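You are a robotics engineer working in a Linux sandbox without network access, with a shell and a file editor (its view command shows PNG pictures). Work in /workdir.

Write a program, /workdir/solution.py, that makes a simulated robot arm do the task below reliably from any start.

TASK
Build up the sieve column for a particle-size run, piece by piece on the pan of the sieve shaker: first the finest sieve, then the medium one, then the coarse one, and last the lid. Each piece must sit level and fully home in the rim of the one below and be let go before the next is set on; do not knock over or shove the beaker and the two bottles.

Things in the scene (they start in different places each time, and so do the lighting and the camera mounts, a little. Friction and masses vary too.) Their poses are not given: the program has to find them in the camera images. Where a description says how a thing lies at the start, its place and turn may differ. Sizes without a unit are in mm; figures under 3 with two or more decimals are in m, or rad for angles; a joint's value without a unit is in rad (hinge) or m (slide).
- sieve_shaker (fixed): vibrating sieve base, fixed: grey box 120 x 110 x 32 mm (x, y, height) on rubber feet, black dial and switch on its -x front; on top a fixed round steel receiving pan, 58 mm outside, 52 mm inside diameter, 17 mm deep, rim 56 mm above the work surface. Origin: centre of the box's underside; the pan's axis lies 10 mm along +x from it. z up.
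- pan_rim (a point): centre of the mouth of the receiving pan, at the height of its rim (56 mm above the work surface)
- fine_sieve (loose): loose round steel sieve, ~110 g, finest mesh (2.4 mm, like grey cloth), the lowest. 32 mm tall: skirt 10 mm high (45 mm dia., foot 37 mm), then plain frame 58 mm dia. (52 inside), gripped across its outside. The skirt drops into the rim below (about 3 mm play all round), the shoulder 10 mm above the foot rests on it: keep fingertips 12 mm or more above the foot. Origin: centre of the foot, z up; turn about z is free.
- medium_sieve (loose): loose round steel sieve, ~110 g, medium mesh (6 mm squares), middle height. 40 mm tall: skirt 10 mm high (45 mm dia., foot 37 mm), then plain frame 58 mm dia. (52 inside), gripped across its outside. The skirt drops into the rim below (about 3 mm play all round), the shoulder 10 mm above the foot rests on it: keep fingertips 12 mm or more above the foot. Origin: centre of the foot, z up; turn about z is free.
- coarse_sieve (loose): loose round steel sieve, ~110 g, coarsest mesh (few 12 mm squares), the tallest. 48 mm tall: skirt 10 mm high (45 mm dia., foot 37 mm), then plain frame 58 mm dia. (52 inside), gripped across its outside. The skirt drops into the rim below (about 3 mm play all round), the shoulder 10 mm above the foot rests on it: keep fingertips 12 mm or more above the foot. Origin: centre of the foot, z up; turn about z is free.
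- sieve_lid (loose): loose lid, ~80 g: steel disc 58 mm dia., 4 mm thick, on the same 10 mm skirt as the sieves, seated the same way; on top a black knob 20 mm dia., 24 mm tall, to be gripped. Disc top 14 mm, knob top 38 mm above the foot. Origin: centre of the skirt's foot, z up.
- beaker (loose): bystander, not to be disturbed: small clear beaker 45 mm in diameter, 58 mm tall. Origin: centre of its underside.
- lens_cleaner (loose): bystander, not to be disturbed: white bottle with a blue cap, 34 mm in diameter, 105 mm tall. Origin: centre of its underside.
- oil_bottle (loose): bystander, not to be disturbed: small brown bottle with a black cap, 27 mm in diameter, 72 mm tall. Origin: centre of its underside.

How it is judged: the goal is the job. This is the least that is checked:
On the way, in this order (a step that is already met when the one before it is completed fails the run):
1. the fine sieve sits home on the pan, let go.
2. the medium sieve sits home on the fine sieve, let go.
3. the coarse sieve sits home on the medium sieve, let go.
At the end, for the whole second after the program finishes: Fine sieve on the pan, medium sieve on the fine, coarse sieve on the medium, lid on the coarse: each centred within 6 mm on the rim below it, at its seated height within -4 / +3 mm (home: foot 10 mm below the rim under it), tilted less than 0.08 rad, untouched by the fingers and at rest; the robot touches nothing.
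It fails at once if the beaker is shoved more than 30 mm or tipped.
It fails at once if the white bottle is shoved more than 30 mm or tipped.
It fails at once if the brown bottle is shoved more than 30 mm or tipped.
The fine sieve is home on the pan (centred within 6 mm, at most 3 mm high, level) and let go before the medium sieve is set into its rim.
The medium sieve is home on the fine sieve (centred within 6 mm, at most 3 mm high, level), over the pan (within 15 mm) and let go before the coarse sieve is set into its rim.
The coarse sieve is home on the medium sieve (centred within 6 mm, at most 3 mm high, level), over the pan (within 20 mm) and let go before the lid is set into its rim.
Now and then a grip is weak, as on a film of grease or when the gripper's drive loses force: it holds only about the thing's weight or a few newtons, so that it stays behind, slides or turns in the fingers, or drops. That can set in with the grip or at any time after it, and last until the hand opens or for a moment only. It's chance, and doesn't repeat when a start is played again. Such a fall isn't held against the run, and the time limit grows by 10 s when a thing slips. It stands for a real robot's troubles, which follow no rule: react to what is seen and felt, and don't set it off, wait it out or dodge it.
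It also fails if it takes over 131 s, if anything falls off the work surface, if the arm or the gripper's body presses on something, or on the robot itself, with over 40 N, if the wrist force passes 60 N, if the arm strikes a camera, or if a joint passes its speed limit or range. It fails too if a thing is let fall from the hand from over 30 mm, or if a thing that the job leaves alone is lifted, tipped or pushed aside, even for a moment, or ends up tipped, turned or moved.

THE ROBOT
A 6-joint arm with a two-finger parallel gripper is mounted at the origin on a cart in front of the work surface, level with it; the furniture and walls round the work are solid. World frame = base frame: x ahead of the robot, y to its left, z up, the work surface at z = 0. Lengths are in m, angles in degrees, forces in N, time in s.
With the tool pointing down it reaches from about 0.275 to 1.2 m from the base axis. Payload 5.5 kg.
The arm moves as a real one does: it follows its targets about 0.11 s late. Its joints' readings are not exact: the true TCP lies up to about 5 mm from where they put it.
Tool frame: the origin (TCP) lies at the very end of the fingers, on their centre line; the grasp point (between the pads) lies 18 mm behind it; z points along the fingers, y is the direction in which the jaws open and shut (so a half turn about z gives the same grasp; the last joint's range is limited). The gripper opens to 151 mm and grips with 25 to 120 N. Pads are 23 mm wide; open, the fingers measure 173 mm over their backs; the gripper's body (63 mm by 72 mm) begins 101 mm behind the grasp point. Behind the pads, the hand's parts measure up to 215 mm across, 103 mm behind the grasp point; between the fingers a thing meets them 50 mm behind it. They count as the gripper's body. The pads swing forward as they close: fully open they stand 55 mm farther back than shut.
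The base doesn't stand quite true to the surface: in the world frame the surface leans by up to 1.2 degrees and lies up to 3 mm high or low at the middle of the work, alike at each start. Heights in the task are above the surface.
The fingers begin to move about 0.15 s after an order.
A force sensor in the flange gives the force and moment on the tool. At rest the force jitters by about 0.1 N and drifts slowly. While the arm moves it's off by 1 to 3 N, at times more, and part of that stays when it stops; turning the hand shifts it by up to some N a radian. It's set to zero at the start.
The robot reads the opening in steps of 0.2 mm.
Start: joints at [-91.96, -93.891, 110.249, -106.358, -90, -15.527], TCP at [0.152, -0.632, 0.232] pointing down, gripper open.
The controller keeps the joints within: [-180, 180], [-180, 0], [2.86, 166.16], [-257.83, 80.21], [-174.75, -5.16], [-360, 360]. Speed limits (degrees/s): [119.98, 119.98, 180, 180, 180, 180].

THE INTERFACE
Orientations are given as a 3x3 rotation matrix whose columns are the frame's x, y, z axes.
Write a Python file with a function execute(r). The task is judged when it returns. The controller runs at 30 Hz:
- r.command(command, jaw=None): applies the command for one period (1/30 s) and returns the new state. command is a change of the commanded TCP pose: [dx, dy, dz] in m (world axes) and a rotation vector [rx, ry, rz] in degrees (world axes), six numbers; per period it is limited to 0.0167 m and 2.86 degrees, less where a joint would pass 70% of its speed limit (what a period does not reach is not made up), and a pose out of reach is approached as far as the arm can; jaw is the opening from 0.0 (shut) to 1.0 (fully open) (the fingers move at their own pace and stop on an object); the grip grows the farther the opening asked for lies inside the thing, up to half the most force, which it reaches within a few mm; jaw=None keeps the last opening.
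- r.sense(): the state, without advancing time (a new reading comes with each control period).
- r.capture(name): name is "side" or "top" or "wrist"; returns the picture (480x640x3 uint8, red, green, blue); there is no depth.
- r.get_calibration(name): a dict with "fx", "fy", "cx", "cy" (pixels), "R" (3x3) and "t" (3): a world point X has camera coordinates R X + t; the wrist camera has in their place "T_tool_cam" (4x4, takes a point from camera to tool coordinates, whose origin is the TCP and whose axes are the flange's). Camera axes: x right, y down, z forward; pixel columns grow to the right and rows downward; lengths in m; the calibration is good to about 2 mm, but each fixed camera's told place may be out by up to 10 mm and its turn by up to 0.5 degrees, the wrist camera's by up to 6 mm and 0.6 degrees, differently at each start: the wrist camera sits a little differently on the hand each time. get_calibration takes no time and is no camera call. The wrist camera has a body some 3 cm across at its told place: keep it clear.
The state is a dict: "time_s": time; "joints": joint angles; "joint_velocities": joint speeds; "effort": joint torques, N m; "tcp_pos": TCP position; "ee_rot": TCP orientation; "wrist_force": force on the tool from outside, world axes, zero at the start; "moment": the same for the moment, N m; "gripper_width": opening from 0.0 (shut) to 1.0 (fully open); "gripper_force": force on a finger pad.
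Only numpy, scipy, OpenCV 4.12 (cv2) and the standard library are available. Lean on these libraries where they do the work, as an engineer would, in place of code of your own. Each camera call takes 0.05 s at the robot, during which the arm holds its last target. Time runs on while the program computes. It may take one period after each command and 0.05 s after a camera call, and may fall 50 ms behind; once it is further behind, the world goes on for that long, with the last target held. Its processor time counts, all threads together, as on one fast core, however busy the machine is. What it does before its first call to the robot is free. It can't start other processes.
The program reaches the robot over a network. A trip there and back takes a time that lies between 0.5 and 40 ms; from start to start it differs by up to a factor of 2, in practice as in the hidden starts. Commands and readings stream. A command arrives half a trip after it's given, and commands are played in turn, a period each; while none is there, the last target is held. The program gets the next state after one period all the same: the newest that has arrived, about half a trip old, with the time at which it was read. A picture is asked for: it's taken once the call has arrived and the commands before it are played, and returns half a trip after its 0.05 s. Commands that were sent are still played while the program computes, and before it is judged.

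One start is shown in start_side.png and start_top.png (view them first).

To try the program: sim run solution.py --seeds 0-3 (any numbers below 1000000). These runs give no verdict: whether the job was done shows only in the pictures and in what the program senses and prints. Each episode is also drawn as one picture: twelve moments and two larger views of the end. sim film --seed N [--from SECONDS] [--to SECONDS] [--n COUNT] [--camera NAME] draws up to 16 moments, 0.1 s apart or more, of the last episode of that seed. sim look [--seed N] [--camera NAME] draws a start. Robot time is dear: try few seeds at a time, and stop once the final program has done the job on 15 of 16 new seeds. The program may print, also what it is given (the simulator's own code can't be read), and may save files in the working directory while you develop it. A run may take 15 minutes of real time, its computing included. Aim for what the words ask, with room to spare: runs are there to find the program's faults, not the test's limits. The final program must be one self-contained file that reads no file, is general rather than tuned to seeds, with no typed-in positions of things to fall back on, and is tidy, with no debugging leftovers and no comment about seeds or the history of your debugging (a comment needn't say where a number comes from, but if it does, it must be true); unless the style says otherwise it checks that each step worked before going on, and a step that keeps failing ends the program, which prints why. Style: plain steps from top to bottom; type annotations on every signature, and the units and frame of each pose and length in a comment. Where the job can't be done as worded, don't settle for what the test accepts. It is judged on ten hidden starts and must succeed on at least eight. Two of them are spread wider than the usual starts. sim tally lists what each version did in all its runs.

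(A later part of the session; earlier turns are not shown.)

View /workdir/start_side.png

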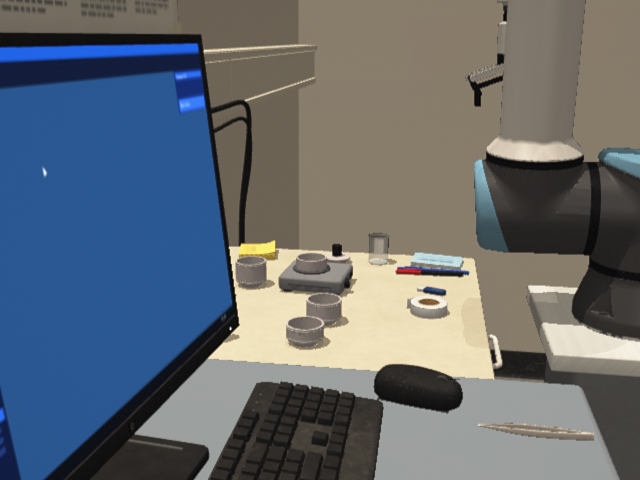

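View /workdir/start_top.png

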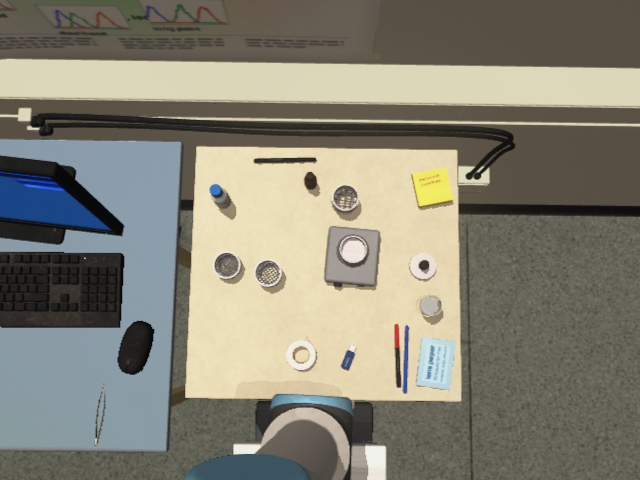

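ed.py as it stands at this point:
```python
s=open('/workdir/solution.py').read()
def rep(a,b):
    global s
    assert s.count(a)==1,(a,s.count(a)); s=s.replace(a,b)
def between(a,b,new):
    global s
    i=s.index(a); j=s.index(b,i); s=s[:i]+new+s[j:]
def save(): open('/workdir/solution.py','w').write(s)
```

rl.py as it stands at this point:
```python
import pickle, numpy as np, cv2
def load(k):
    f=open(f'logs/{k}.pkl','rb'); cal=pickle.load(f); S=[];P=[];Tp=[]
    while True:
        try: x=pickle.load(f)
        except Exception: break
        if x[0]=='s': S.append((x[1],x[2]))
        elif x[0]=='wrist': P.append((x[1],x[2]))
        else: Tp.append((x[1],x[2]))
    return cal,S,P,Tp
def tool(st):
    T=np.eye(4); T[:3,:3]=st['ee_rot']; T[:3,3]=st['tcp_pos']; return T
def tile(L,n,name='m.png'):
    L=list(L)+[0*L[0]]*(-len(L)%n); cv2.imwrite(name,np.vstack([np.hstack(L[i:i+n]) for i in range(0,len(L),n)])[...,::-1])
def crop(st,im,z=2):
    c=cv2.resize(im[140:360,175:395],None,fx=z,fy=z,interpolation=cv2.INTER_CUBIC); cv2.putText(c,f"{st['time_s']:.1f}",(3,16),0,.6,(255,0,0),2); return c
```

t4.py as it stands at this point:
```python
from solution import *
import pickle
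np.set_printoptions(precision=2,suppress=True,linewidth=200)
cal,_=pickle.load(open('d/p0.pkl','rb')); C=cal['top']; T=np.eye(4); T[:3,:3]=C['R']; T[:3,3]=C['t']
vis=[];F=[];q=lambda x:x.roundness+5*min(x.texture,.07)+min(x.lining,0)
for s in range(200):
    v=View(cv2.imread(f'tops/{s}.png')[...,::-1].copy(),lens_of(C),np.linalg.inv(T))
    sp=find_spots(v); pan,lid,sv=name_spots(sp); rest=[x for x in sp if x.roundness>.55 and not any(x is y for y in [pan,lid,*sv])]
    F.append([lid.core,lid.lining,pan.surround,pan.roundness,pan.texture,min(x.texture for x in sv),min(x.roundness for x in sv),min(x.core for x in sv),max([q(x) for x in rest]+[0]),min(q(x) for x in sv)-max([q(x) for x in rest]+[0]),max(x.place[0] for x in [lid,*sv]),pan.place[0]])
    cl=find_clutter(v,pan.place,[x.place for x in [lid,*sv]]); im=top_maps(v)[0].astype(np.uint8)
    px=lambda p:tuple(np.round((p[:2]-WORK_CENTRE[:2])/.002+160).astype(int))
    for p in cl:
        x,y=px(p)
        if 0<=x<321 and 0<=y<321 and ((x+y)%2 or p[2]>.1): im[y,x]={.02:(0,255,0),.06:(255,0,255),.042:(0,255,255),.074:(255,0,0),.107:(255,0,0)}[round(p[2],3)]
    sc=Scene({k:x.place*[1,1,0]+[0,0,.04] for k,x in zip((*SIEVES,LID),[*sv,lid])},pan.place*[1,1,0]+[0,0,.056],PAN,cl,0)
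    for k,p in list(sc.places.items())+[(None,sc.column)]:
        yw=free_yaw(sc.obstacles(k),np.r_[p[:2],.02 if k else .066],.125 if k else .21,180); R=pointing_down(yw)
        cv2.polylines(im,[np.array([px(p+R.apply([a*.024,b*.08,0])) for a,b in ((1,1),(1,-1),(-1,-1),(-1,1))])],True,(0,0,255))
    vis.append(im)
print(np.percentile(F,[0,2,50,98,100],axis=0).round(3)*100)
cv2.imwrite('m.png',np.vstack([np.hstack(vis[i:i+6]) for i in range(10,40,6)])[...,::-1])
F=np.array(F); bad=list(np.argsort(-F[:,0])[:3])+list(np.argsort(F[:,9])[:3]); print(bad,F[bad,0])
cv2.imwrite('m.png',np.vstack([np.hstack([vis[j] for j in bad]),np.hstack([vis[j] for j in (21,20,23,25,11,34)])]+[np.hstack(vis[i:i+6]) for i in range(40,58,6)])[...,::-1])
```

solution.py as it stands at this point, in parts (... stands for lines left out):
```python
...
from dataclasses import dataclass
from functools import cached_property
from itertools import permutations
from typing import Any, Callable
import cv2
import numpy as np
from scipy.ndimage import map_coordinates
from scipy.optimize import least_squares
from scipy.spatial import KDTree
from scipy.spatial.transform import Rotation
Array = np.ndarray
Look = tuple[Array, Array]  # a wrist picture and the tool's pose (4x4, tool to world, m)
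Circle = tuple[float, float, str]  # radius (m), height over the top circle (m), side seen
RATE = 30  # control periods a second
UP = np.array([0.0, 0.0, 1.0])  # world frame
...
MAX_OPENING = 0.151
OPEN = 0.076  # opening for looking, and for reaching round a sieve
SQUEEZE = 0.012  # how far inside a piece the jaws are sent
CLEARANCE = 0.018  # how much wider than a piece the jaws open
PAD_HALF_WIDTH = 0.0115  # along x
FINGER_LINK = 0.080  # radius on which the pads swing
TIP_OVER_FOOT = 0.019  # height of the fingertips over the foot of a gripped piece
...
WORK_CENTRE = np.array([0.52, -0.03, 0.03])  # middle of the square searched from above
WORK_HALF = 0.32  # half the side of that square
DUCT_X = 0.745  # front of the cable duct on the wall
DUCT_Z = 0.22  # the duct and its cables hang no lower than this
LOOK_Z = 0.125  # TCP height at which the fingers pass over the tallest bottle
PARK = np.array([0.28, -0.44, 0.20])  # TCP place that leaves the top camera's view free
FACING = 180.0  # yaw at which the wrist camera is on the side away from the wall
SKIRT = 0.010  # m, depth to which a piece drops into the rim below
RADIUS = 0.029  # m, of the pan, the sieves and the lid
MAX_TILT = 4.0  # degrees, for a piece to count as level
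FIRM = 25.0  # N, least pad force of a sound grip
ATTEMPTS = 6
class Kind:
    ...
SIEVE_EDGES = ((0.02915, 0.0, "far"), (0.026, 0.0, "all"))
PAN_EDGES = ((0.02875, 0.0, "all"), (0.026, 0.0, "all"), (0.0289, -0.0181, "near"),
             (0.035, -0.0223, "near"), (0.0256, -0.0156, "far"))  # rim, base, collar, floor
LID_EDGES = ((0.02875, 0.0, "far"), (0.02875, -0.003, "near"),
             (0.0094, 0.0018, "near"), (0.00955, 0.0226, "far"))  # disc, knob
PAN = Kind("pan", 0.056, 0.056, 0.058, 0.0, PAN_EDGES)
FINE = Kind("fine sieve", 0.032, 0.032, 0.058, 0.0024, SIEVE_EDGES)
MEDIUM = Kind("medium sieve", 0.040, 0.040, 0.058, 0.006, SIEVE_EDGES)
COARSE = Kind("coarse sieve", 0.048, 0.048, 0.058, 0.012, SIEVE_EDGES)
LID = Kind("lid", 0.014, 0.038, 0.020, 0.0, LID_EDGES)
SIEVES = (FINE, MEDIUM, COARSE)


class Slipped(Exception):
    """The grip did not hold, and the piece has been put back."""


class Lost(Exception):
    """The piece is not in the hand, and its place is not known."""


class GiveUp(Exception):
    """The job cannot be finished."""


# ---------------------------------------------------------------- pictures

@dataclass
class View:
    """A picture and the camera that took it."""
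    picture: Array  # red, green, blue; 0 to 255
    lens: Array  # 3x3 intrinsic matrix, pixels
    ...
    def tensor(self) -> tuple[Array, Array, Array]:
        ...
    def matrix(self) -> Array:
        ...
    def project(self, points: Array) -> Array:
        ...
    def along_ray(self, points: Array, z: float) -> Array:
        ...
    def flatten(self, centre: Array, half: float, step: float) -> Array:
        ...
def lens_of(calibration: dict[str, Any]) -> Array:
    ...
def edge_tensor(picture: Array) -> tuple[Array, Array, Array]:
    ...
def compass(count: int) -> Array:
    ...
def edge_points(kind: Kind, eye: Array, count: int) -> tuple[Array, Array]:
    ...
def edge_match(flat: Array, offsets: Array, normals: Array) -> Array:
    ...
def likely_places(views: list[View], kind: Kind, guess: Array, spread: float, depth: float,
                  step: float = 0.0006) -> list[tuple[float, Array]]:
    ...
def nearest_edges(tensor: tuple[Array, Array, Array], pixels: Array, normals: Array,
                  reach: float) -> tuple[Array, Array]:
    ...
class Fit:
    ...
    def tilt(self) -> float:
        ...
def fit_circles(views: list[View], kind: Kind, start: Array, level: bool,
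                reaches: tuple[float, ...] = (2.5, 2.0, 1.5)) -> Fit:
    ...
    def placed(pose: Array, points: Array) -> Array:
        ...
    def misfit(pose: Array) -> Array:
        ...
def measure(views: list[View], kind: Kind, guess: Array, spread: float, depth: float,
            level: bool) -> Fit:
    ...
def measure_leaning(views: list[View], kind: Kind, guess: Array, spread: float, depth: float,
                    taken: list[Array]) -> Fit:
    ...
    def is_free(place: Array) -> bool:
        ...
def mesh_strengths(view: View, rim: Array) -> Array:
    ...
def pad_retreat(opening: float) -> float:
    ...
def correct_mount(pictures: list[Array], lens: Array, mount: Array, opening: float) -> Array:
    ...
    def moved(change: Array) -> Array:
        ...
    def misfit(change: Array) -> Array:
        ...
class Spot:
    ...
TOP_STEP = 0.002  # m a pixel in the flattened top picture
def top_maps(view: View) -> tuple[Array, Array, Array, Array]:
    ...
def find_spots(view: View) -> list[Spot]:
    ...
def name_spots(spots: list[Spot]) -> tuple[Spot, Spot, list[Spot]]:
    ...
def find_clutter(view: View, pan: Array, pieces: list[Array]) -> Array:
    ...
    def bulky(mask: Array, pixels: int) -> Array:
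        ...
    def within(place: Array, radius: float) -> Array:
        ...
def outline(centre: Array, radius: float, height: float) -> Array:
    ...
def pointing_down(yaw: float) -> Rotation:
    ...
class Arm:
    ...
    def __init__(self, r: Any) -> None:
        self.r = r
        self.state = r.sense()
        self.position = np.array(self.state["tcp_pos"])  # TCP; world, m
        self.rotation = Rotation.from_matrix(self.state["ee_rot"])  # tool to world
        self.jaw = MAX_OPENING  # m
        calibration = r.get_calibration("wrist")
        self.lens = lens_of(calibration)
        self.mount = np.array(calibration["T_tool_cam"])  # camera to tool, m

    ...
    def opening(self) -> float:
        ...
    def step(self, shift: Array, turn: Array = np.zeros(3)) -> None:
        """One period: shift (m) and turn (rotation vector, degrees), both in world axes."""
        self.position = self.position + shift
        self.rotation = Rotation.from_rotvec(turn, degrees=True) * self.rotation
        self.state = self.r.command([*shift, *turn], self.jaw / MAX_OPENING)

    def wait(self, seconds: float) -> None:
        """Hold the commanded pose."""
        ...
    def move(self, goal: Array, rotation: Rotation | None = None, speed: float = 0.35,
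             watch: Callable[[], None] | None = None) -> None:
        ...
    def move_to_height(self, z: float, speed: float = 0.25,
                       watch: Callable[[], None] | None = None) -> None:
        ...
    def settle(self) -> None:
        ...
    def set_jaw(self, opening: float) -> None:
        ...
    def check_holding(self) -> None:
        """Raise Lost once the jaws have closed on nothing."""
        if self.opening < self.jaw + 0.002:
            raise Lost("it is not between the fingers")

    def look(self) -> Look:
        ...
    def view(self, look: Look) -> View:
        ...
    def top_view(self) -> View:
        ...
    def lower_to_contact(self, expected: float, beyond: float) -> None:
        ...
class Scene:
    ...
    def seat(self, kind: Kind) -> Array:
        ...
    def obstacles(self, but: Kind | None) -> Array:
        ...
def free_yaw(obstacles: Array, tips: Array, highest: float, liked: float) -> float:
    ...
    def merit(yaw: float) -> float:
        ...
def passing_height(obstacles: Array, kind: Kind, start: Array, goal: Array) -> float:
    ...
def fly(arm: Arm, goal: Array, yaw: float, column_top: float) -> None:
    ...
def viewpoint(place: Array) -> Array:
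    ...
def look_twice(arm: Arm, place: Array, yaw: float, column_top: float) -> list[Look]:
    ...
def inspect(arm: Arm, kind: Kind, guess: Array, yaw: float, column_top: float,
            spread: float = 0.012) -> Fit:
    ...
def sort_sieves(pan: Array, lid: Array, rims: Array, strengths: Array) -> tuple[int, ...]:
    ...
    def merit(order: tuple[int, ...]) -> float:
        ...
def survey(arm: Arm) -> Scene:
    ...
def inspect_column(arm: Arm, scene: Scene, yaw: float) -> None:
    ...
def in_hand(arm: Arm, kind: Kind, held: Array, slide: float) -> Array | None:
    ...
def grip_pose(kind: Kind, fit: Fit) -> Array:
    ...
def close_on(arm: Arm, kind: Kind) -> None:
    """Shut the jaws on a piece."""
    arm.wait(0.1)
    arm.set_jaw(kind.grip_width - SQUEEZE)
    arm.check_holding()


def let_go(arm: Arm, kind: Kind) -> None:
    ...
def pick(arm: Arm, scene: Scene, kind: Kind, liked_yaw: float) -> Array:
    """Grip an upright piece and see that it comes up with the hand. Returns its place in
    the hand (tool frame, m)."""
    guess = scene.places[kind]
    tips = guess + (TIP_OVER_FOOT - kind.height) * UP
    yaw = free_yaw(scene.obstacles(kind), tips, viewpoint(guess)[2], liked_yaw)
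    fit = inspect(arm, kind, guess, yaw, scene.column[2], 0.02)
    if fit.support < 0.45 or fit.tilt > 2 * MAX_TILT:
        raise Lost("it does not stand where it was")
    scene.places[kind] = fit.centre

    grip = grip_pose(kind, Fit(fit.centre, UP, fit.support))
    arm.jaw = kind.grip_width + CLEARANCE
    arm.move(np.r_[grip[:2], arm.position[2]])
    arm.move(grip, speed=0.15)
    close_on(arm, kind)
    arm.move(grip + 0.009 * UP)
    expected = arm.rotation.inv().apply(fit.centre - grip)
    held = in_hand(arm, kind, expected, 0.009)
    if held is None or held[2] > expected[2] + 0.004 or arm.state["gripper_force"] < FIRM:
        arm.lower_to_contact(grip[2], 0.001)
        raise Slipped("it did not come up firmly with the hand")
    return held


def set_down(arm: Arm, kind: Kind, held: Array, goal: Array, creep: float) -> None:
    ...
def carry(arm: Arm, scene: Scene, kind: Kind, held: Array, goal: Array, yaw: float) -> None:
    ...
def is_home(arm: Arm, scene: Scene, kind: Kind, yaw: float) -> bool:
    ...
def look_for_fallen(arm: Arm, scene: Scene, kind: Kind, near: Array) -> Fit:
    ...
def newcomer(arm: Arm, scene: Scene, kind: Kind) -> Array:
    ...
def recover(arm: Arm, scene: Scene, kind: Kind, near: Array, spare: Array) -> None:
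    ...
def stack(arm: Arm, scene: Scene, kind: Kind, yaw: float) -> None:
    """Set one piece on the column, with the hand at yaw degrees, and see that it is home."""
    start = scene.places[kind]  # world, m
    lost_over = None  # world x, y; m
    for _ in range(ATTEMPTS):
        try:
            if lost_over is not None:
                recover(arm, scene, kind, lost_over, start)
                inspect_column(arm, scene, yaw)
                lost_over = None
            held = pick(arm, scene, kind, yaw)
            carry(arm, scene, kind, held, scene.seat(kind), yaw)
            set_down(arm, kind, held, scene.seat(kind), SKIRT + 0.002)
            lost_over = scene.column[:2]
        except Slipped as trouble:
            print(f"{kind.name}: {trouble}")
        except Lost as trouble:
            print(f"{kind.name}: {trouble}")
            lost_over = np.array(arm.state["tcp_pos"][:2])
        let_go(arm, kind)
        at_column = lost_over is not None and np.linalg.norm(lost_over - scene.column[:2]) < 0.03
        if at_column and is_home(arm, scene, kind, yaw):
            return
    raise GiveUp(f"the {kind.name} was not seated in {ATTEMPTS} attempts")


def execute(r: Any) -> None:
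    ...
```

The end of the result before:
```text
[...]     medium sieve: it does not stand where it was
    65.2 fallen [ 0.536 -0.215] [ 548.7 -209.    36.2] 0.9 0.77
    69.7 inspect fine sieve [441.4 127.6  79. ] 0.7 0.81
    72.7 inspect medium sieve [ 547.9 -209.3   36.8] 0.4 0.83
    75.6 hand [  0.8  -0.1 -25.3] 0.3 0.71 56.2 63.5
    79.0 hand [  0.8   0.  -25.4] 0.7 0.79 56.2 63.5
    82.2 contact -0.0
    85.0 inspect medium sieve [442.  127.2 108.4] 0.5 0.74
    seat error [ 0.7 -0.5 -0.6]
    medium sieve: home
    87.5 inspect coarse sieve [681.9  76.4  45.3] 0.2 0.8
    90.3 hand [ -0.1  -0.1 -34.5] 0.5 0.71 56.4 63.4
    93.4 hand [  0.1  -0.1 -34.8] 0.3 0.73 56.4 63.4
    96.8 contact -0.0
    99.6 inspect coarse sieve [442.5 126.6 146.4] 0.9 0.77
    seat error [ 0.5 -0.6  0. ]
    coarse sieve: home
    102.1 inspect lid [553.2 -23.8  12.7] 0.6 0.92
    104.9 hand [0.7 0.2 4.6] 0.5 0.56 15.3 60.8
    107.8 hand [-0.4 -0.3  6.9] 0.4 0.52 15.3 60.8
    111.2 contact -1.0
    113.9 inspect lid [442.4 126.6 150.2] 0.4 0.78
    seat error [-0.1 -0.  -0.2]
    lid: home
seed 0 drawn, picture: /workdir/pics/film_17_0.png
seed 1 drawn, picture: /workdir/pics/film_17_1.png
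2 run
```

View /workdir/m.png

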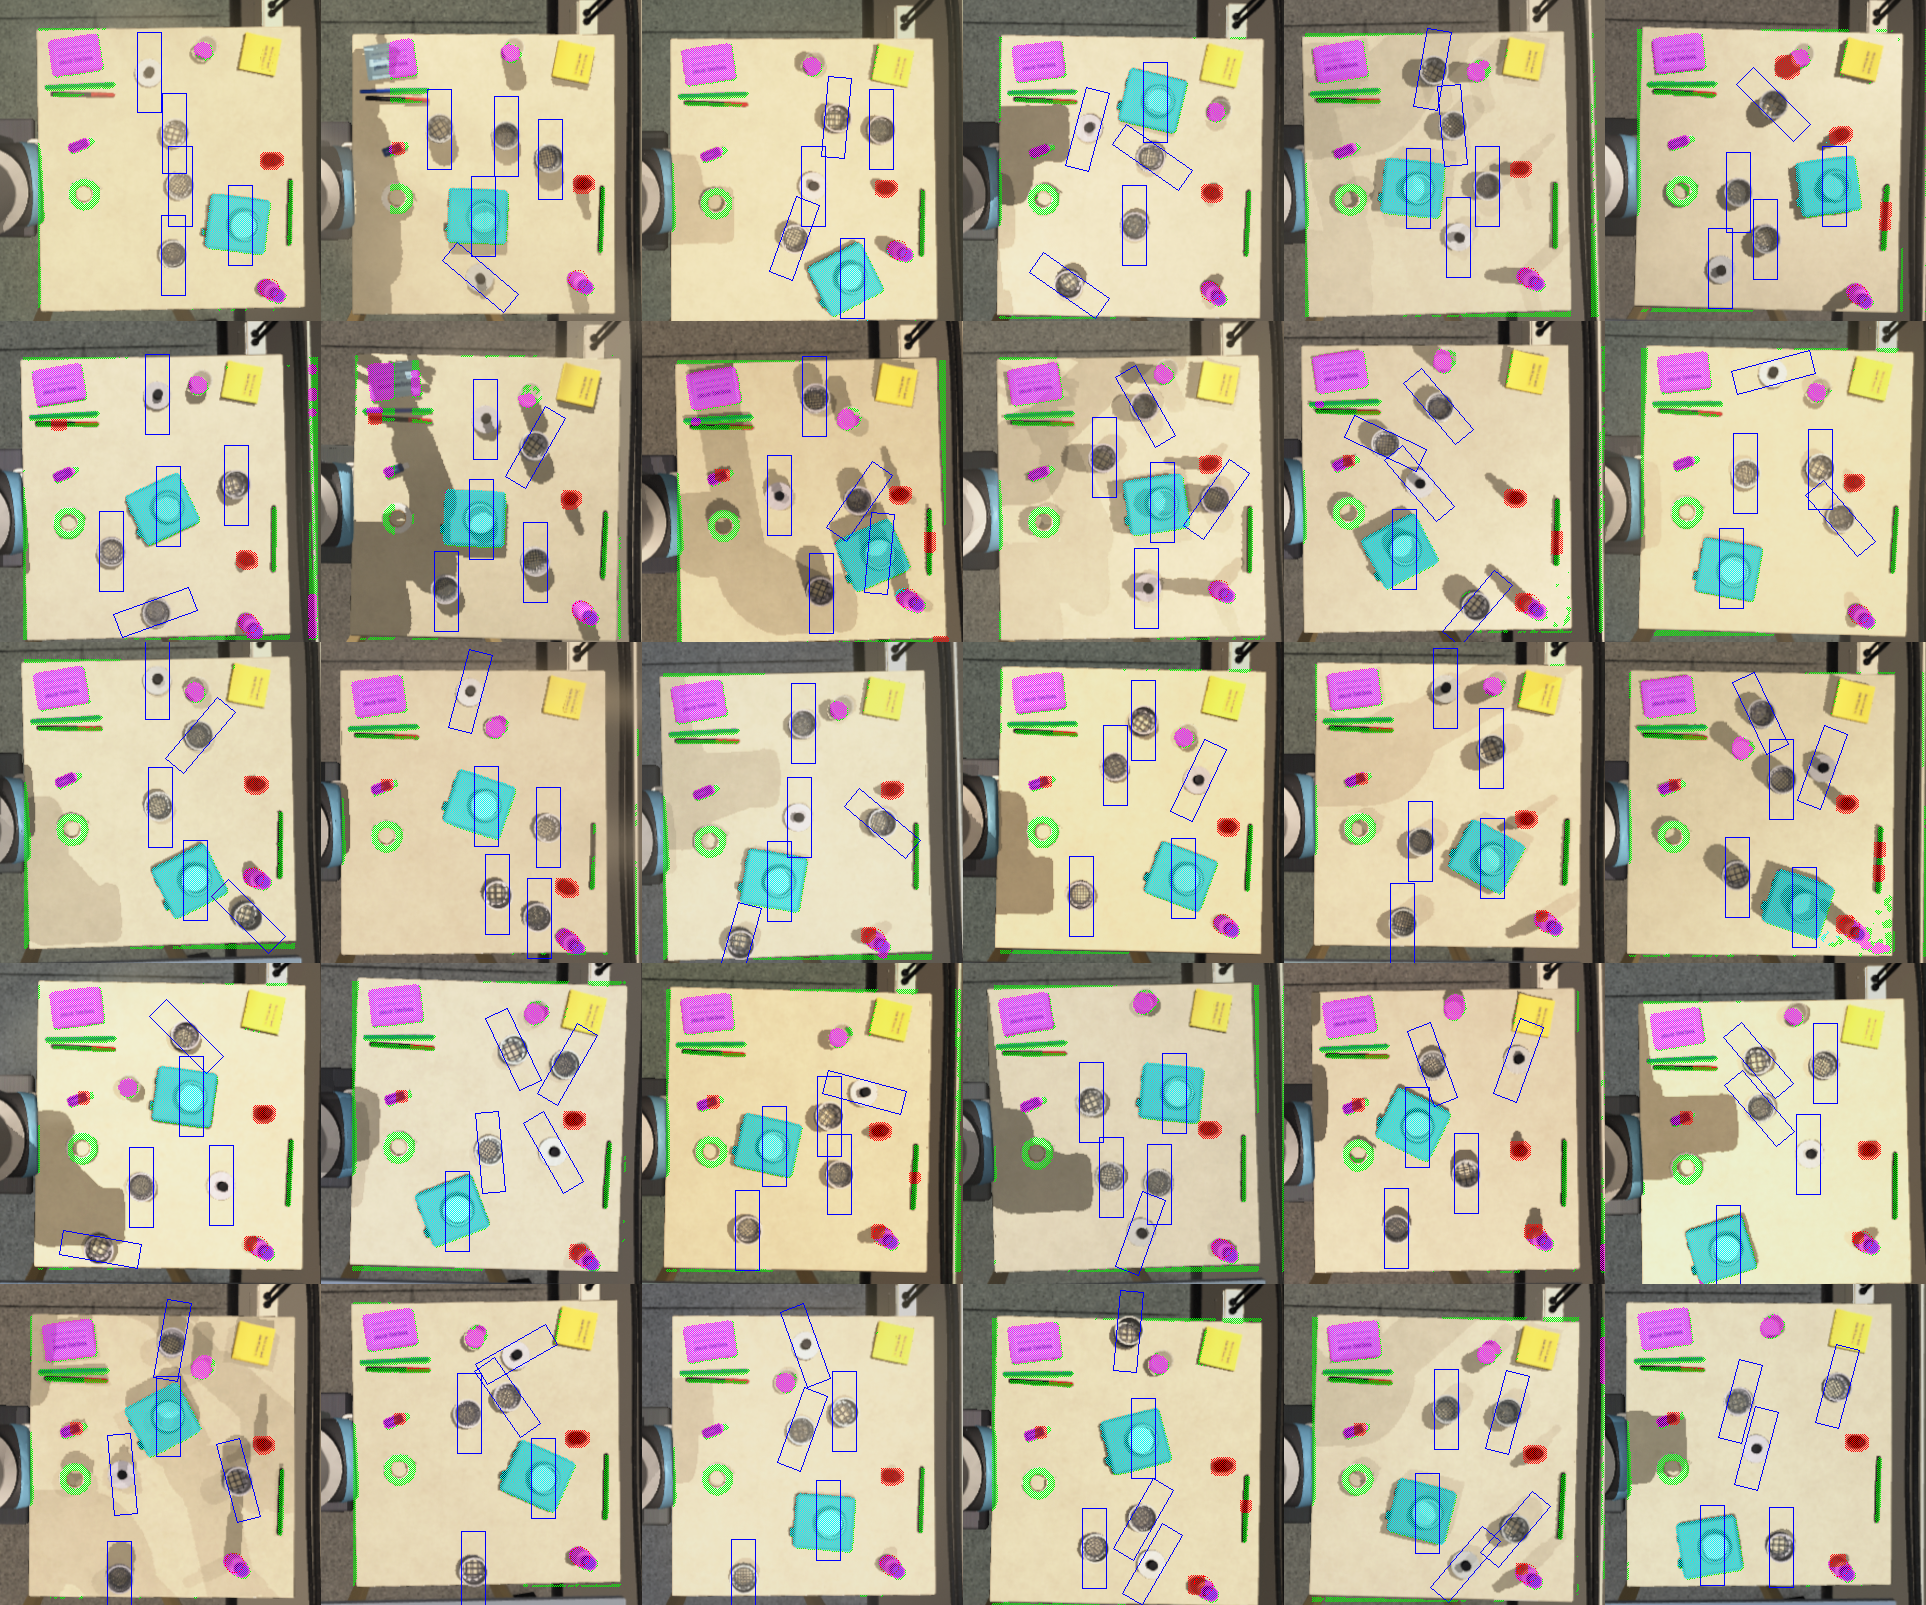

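```bash
cd /workdir; python3 - <<'E'
from ed import *
rep('''        self.jaw = MAX_OPENING  # m
''','''        self.jaw = MAX_OPENING  # m
        self.last_felt = self.position  # TCP when the pads last bore on something; world, m
''')
rep('''self.jaw / MAX_OPENING)
''','''self.jaw / MAX_OPENING)
        if self.state["gripper_force"] > 0.5:
            self.last_felt = np.array(self.state["tcp_pos"])
''')
between("class Lost","class GiveUp",'''class Lost(Exception):
    """The piece is neither in the hand nor at its known place."""

    def __init__(self, reason: str, near: Array) -> None:
        super().__init__(reason)
        self.near = near[:2]  # where it was last known to be; world x, y; m


''')
rep('Lost("it is not between the fingers")','Lost("it is not between the fingers", self.last_felt)')
rep('Lost("it does not stand where it was")','Lost("it does not stand where it was", guess)')
rep('lost_over = np.array(arm.state["tcp_pos"][:2])','lost_over = trouble.near')
rep('''    arm.wait(0.1)
    arm.set_jaw(kind.grip_width - SQUEEZE)''','''    arm.wait(0.1)
    arm.last_felt = arm.position
    arm.set_jaw(kind.grip_width - SQUEEZE)''')
save()
E
cat solution.py wrap.py drop.py > devdrop.py; echo "PLAN={33704:(3,.08),56470:(0,.11),78208:(1,.10),26825:(2,.13),42468:(3,.2),69274:(2,.085)}" >> devdrop.py; sim run devdrop.py --seeds 0-5 | grep -v "survey\|order\|hand\|contact\|seat err\|mount"
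cat > t9.py <<'E'
from solution import *; import pickle
cal,_=pickle.load(open('d/p0.pkl','rb')); C=cal['top']; T=np.eye(4); T[:3,:3]=C['R']; T[:3,3]=C['t']; R=[]
for s in range(200):
    v=View(cv2.imread(f'tops/{s}.png')[...,::-1].copy(),lens_of(C),np.linalg.inv(T)); sp=find_spots(v); pan,lid,sv=name_spots(sp)
    f,g,b,pl=top_maps(v); lit=((g>.8)&(b<.06)); edge=[]
    for x in [pan,lid,*sv]:
        row=int((np.clip(x.place[1],-.2,.2)+.03)/.002+160); m=lit[row-15:row+15,:312].mean(0)>.3; edge.append(x.place[0]-pl[0,np.nonzero(m)[0][-1],0]+.785)
    R.append([s,edge[0],max(edge[1:]),pan.place[1],max(x.place[1] for x in [lid,*sv])])
R=np.array(R); np.set_printoptions(precision=3,suppress=True); print(R[:6]); print(R[np.argsort(-R[:,1])[:6]]); print(R[np.argsort(-R[:,2])[:10]])
E
python3 t9.py
```

```text
seed 0: ran (82.35 s, 11.66 s of it while the program computed)
  peaks (forces smoothed over 0.04 s; joint_speed as a share of its limit): {'wrist_N': 18.4, 'joint_speed': 0.51}
  printed:
    log 33704
    14.5 inspect pan [ 567.4 -136.5   52.5] 0.2 0.7
    17.3 inspect fine sieve [429.8 156.9  31.7] 1.6 0.8
    28.5 inspect fine sieve [ 567.6 -137.4   74.7] 0.9 0.74
    fine sieve: home
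    30.6 inspect medium sieve [542.6  56.9  38.3] 1.6 0.8
    41.7 inspect medium sieve [ 567.8 -138.4  105. ] 1.3 0.69
    medium sieve: home
    44.3 inspect coarse sieve [587.2 139.3  46.7] 1.0 0.77
    56.5 inspect coarse sieve [ 568.6 -139.7  142.8] 1.3 0.68
    coarse sieve: home
    59.0 inspect lid [ 461.6 -239.1   10.1] 0.4 0.85
    FORCED DROP 3 0.08 63.8
    lid: it is not between the fingers
    67.2 fallen [ 0.544 -0.164] [ 562.4 -143.1  157. ] 26.0 0.37
    77.0 fallen [ 0.569 -0.14 ] [ 564.8 -141.5  157. ] 19.4 0.35
    Stopped: the lid fell and is not to be found the right way up
seed 1: ran (76.41 s, 10.98 s of it while the program computed)
  peaks (forces smoothed over 0.04 s; joint_speed as a share of its limit): {'wrist_N': 17.17, 'joint_speed': 0.53}
  printed:
    log 56470
    14.6 inspect pan [441.8 127.5  56.2] 0.4 0.76
    16.6 inspect fine sieve [530.7 212.9  32.1] 0.6 0.88
    FORCED DROP 0 0.11 20.3
    fine sieve: it is not between the fingers
    23.3 fallen [0.488 0.172] [441.6 128.9  31. ] 7.5 0.5
    33.2 fallen [0.571 0.206] [570.2 206.5  26.2] 28.9 0.57
    50.6 inspect pan [441.8 127.5  56.2] 0.4 0.78
    52.6 inspect fine sieve [529.1 215.2  23.3] 3.2 0.46
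    62.3 inspect fine sieve [444.1 124.6  79.3] 2.2 0.4
    63.7 fallen [0.442 0.127] [462.5 117.6  39.6] 4.4 0.43
    72.7 fallen [0.442 0.127] [462.4 117.6  39.7] 4.4 0.43
    Stopped: the fine sieve fell and is not to be found the right way up
seed 2: stopped at 131.01 s: out of time (131.01 s, 13.75 s of it while the program computed)
  peaks (forces smoothed over 0.04 s; joint_speed as a share of its limit): {'wrist_N': 33.35, 'joint_speed': 0.54}
  printed:
    log 78208
    13.3 inspect pan [541.  151.3  55.7] 0.2 0.75
    15.9 inspect fine sieve [ 516.  -208.2   28.4] 1.7 0.71
    27.5 inspect fine sieve [541.2 151.   77.6] 0.6 0.78
    fine sieve: home
    29.3 inspect medium sieve [557.8  -5.9  37.3] 0.3 0.78
    FORCED DROP 1 0.1 33.6
    medium sieve: it is not between the fingers
    36.5 fallen [0.547 0.099] [545.9 156.2  59.8] 30.7 0.59
    56.2 inspect fine sieve [536.1 152.1  67.9] 2.5 0.56
    58.3 inspect medium sieve [565.3  -3.8  29.6] 0.9 0.78
    70.1 inspect medium sieve [535.4 153.8  94. ] 2.5 0.5
    71.5 fallen [0.536 0.152] [537.  151.4  84.6] 12.7 0.54
    81.4 fallen [0.526 0.066] [519.   59.4  41.8] 32.7 0.74
    98.9 inspect fine sieve [540.9 152.9  77.9] 1.4 0.72
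    100.9 inspect medium sieve [581.7  13.   40.3] 2.3 0.38
    medium sieve: it does not stand where it was
    103.6 fallen [ 0.558 -0.006] [586.6  13.2  37.7] 1.6 0.75
    107.2 inspect fine sieve [540.9 152.9  77.9] 1.1 0.77
    109.2 inspect medium sieve [586.7  13.2  37.5] 0.5 0.8
    120.1 inspect medium sieve [540.9 152.4 107.7] 1.1 0.74
    medium sieve: home
    122.9 inspect coarse sieve [656.1  11.9  45.2] 1.2 0.96
seed 3: ran (90.83 s, 6.22 s of it while the program computed)
  peaks (forces smoothed over 0.04 s; joint_speed as a share of its limit): {'wrist_N': 42.33, 'joint_speed': 0.54}
  printed:
    log 26825
    14.3 inspect pan [596.8  89.   54.1] 0.6 0.72
    16.3 inspect fine sieve [ 604.7 -108.    28.7] 0.9 0.73
    26.6 inspect fine sieve [597.5  88.3  76.4] 0.4 0.68
    fine sieve: home
    28.8 inspect medium sieve [ 490.1 -165.9   36.9] 0.4 0.67
    40.3 inspect medium sieve [598.1  87.6 105.9] 0.3 0.57
    medium sieve: home
    42.4 inspect coarse sieve [492.6 -63.2  45.8] 1.2 0.64
    FORCED DROP 2 0.13 47.0
    coarse sieve: it is not between the fingers
    50.3 fallen [0.555 0.025] [562.6  35.8  78.3] 0.9 0.63
    61.4 inspect medium sieve [598.9  88.4 106.4] 0.7 0.62
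    63.7 inspect coarse sieve [489.9 -63.8  46. ] 1.3 0.65
    75.1 inspect coarse sieve [599.7  87.5 144.4] 0.9 0.59
    coarse sieve: home
    77.7 inspect lid [415.6 190.6  14.2] 0.3 0.91
    89.4 inspect lid [599.8  87.  148.1] 0.5 0.78
    lid: home
seed 4: ran (78.48 s, 6.66 s of it while the program computed)
  peaks (forces smoothed over 0.04 s; joint_speed as a share of its limit): {'wrist_N': 17.53, 'joint_speed': 0.52}
  printed:
    log 42468
    14.0 inspect pan [408.6 164.7  56.5] 0.4 0.78
    16.4 inspect fine sieve [437.  -83.7  30.5] 1.8 0.79
    26.9 inspect fine sieve [409.2 164.2  78.7] 0.5 0.76
    fine sieve: home
    28.9 inspect medium sieve [544.5 156.2  39.3] 1.1 0.81
    39.2 inspect medium sieve [410.2 163.5 108.6] 0.7 0.76
    medium sieve: home
    42.0 inspect coarse sieve [639.9 -19.6  45.2] 1.0 0.84
    53.9 inspect coarse sieve [411.  162.8 146.7] 1.0 0.79
    coarse sieve: home
    57.4 inspect lid [ 566.8 -187.7   11.5] 0.6 0.95
    FORCED DROP 3 0.2 62.9
    lid: it is not between the fingers
    66.4 fallen [0.471 0.028] [505.6  43.3  14.2] 28.0 0.35
    75.4 fallen [0.509 0.051] [507.6  47.1   1.8] 52.4 0.44
    Stopped: the lid fell and is not to be found the right way up
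seed 5: ran (118.87 s, 10.58 s of it while the program computed)
  peaks (forces smoothed over 0.04 s; joint_speed as a share of its limit): {'wrist_N': 16.45, 'joint_speed': 0.52}
  printed:
    log 69274
    14.8 inspect pan [ 514.  -150.7   52.5] 0.5 0.84
    16.8 inspect fine sieve [587.5 -18.8  29.5] 2.3 0.87
    26.8 inspect fine sieve [ 514.2 -151.2   75.1] 1.6 0.78
    fine sieve: home
    29.0 inspect medium sieve [525.3  46.4  38.1] 1.5 0.78
    39.9 inspect medium sieve [ 514.5 -151.8  105. ] 2.0 0.79
    medium sieve: home
    42.2 inspect coarse sieve [446.6 103.9  47.3] 0.7 0.81
    50.2 inspect coarse sieve [446.9 102.9  47.2] 0.9 0.81
    FORCED DROP 2 0.085 55.3
    coarse sieve: it is not between the fingers
    58.0 fallen [ 0.504 -0.112] [ 514.5 -157.1  145.6] 14.2 0.46
    66.6 fallen [ 0.515 -0.152] [ 517.  -159.   144.5] 21.8 0.74
    86.6 inspect medium sieve [ 514.6 -152.3  105.2] 2.2 0.8
    89.2 inspect coarse sieve [440.2 121.7  47.4] 0.6 0.81
    101.4 inspect coarse sieve [ 514.8 -153.1  142.9] 2.1 0.79
    coarse sieve: home
    104.5 inspect lid [589.2 209.3  12.5] 0.4 0.8
    117.4 inspect lid [ 514.3 -153.   146.3] 0.7 0.83
    lid: home
seed 0 drawn, picture: /workdir/pics/film_23_0.png
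seed 1 drawn, picture: /workdir/pics/film_23_1.png
seed 2 drawn, picture: /workdir/pics/film_23_2.png
seed 3 drawn, picture: /workdir/pics/film_23_3.png
seed 4 drawn, picture: /workdir/pics/film_23_4.png
seed 5 drawn, picture: /workdir/pics/film_23_5.png
6 run
[[ 0.     0.573  0.593 -0.13   0.166]
 [ 1.     0.445  0.683  0.158  0.244]
 [ 2.     0.549  0.665  0.168  0.066]
 [ 3.     0.601  0.613  0.1    0.196]
 [ 4.     0.413  0.645  0.186  0.186]
 [ 5.     0.531  0.595 -0.132  0.22 ]]
[[136.      0.677   0.517   0.034   0.224]
 [109.      0.675   0.631   0.146   0.23 ]
 [165.      0.667   0.559   0.106   0.146]
 [116.      0.663   0.565   0.064   0.2  ]
 [ 71.      0.661   0.541   0.1     0.16 ]
 [ 66.      0.661   0.581  -0.03    0.19 ]]
[[167.      0.567   0.705   0.062   0.234]
 [ 61.      0.525   0.703  -0.018   0.192]
 [164.      0.541   0.701  -0.216   0.226]
 [ 76.      0.539   0.701  -0.13    0.226]
 [162.      0.491   0.699   0.14    0.084]
 [ 59.      0.587   0.695  -0.168   0.196]
 [ 26.      0.455   0.695   0.194   0.162]
 [169.      0.499   0.695  -0.078   0.21 ]
 [ 97.      0.447   0.693   0.152   0.256]
 [ 42.      0.483   0.693   0.128   0.254]]
```

```bash
cd /workdir; python3 -c "
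from rl import *
L=[]
def add(k,ts):
    c,S,P,T=load(k)
    for t in ts:
        st,im=min(P,key=lambda p:abs(p[0]['time_s']-t)); im=im[:360,80:560].copy(); cv2.putText(im,f\"{k} {st['time_s']:.1f}\",(3,20),0,.7,(255,0,0),2); L.append(im)
add(33704,[67.2,77]);add(42468,[66.4,75.4]);add(56470,[23.3,33.2,52.6,62.3]);add(78208,[36.5,56.2,58.3,71.5,81.4]);add(26825,[50.3]);add(69274,[58,66.6])
tile(L,4)
c,S,P,T=load(26825)
for s,j in S:
    if abs(s['wrist_force'][2])>15: print(round(s['time_s'],2),round(j*151),round(s['gripper_width']*151,1),round(s['gripper_force'],1),(s['tcp_pos']*1e3).round(1),s['wrist_force'].round(1))
"|head -20
```

View /workdir/m.png

```text
31.0 46 55.1 59.7 [ 490.3 -166.1   10.5] [-2.7 -0.8 24.1]
54.44 46 69.7 10.3 [563.1  36.1  68.1] [-2.   2.  19.8]
54.48 46 64.6 15.0 [563.7  36.2  68.7] [-3.1  3.7 30.2]
54.51 46 59.3 18.8 [564.4  36.1  69.3] [-4.3  4.8 37.7]
54.54 46 54.9 67.4 [565.1  35.9  70. ] [-9.6  2.8 54.2]
54.58 46 54.4 70.3 [565.5  35.8  70.4] [-3.9  0.7 36.5]
54.61 46 54.4 70.3 [565.5  35.8  70.4] [-3.9  0.9 37.2]
54.64 46 54.4 70.3 [565.5  35.8  70.4] [-3.7  1.  37.1]
54.67 46 54.4 70.3 [565.5  35.8  70.4] [-3.6  0.9 37.3]
54.71 46 54.4 70.3 [565.5  35.8  70.4] [-3.6  1.  37. ]
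54.74 46 54.4 70.3 [565.5  35.8  70.4] [-3.5  0.7 37.1]
54.77 46 54.4 70.3 [565.5  35.8  70.4] [-3.7  0.9 37.1]
54.81 46 54.4 70.3 [565.5  35.8  70.5] [-2.4  0.7 34.3]
54.84 46 54.2 70.5 [565.3  35.8  70.7] [-0.5 -0.7 25.6]
54.88 46 54.0 68.7 [564.9  35.8  71.1] [ 1.2 -1.9 15. ]
79.78 8 16.6 47.9 [415.9 190.5  18.7] [-5.9 -3.2 26.7]
```

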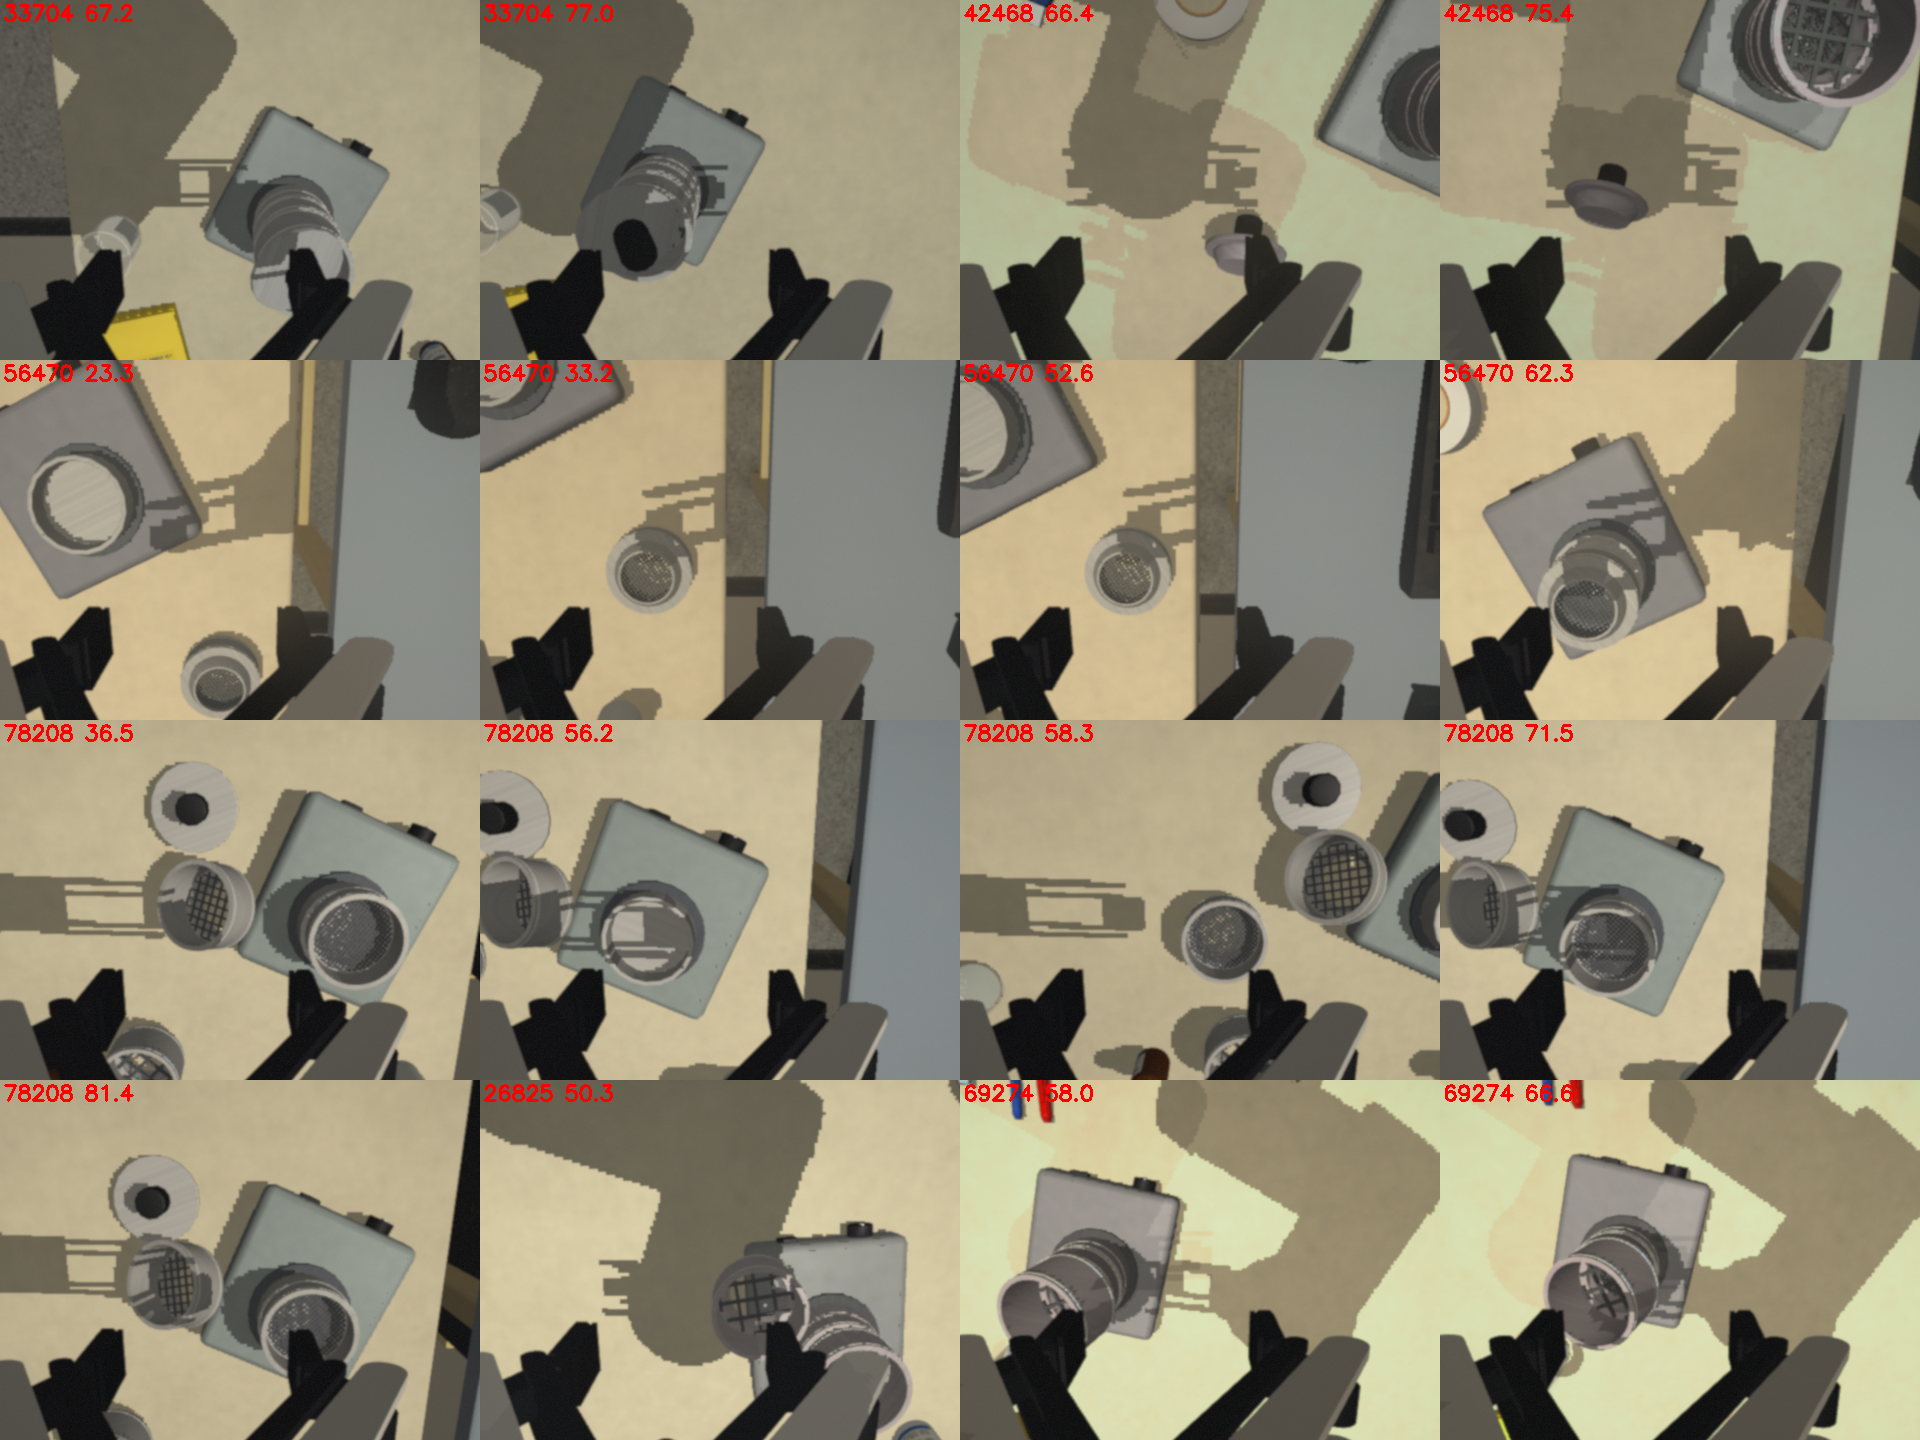

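```bash
cd /workdir; python3 -c "
from rl import *
np.set_printoptions(precision=3,suppress=True)
c,S,P,T=load(26825)
for s,j in S[::2]:
    if 53.2<s['time_s']<54.6: R=s['ee_rot'];print(round(s['time_s'],2),round(np.degrees(np.arctan2(R[1,0],R[0,0]))),round(s['gripper_width']*151,1),(s['tcp_pos']*1e3).round(1),s['wrist_force'].round(1))
cal,ims=pickle.load(open('d/p0.pkl','rb'))
cv2.imwrite('m.png',np.hstack([cv2.resize(ims['side'][:400,:320],None,fx=2.5,fy=2.5),cv2.resize(ims['top'][100:300,:200],None,fx=5,fy=5)])[...,::-1])
"; sim film --seed 3 --from 52.5 --to 55.2 --n 8 --camera wrist
```

View /workdir/m.png

```text
53.21 -175 75.9 [562.9  35.7 124.4] [ 0.5 -2.1  1.8]
53.27 -175 75.9 [563.   35.9 116.4] [ 0.  -2.6  1.4]
53.34 -175 75.9 [563.1  35.9 105.2] [ 0.5 -2.1  1.4]
53.41 -175 75.9 [562.8  36.   92.5] [ 0.  -4.  -0.1]
53.48 -175 75.9 [562.5  36.   81.1] [ 0.2 -3.3 -1.4]
53.54 -175 75.9 [562.2  36.1  73.1] [ 0.1 -3.  -1.6]
53.61 -175 75.9 [562.   36.1  69.6] [-0.1 -3.1 -1.1]
53.67 -175 75.9 [562.2  36.1  68.7] [-0.1 -2.8 -0.1]
53.74 -175 75.9 [562.4  36.1  68.6] [ 0.  -2.9  0.1]
53.81 -175 75.9 [562.5  36.   68.7] [-0.1 -2.7  0.2]
53.88 -175 75.9 [562.6  36.   68.6] [-0.2 -2.9  0.1]
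53.94 -175 75.9 [562.6  36.   68.3] [ 0.  -2.7  0.2]
54.01 -175 75.9 [562.6  36.   67.9] [-0.6 -2.7  1.2]
54.08 -175 75.9 [562.7  36.   67.6] [-1.5 -2.7  4.8]
54.14 -175 75.9 [562.8  36.   67.4] [-2.  -2.9  8. ]
54.21 -175 75.9 [562.9  36.   67.6] [-1.5 -2.6  5.3]
54.27 -175 75.9 [562.8  36.   67.8] [-0.6 -3.   2.9]
54.34 -175 75.9 [562.8  36.   67.8] [-0.2 -2.9  2.3]
54.41 -175 74.6 [562.8  36.   67.8] [-0.5 -0.7  6.3]
54.48 -175 64.6 [563.7  36.2  68.7] [-3.1  3.7 30.2]
54.54 -175 54.9 [565.1  35.9  70. ] [-9.6  2.8 54.2]
picture: /workdir/pics/part_1_3.png
```

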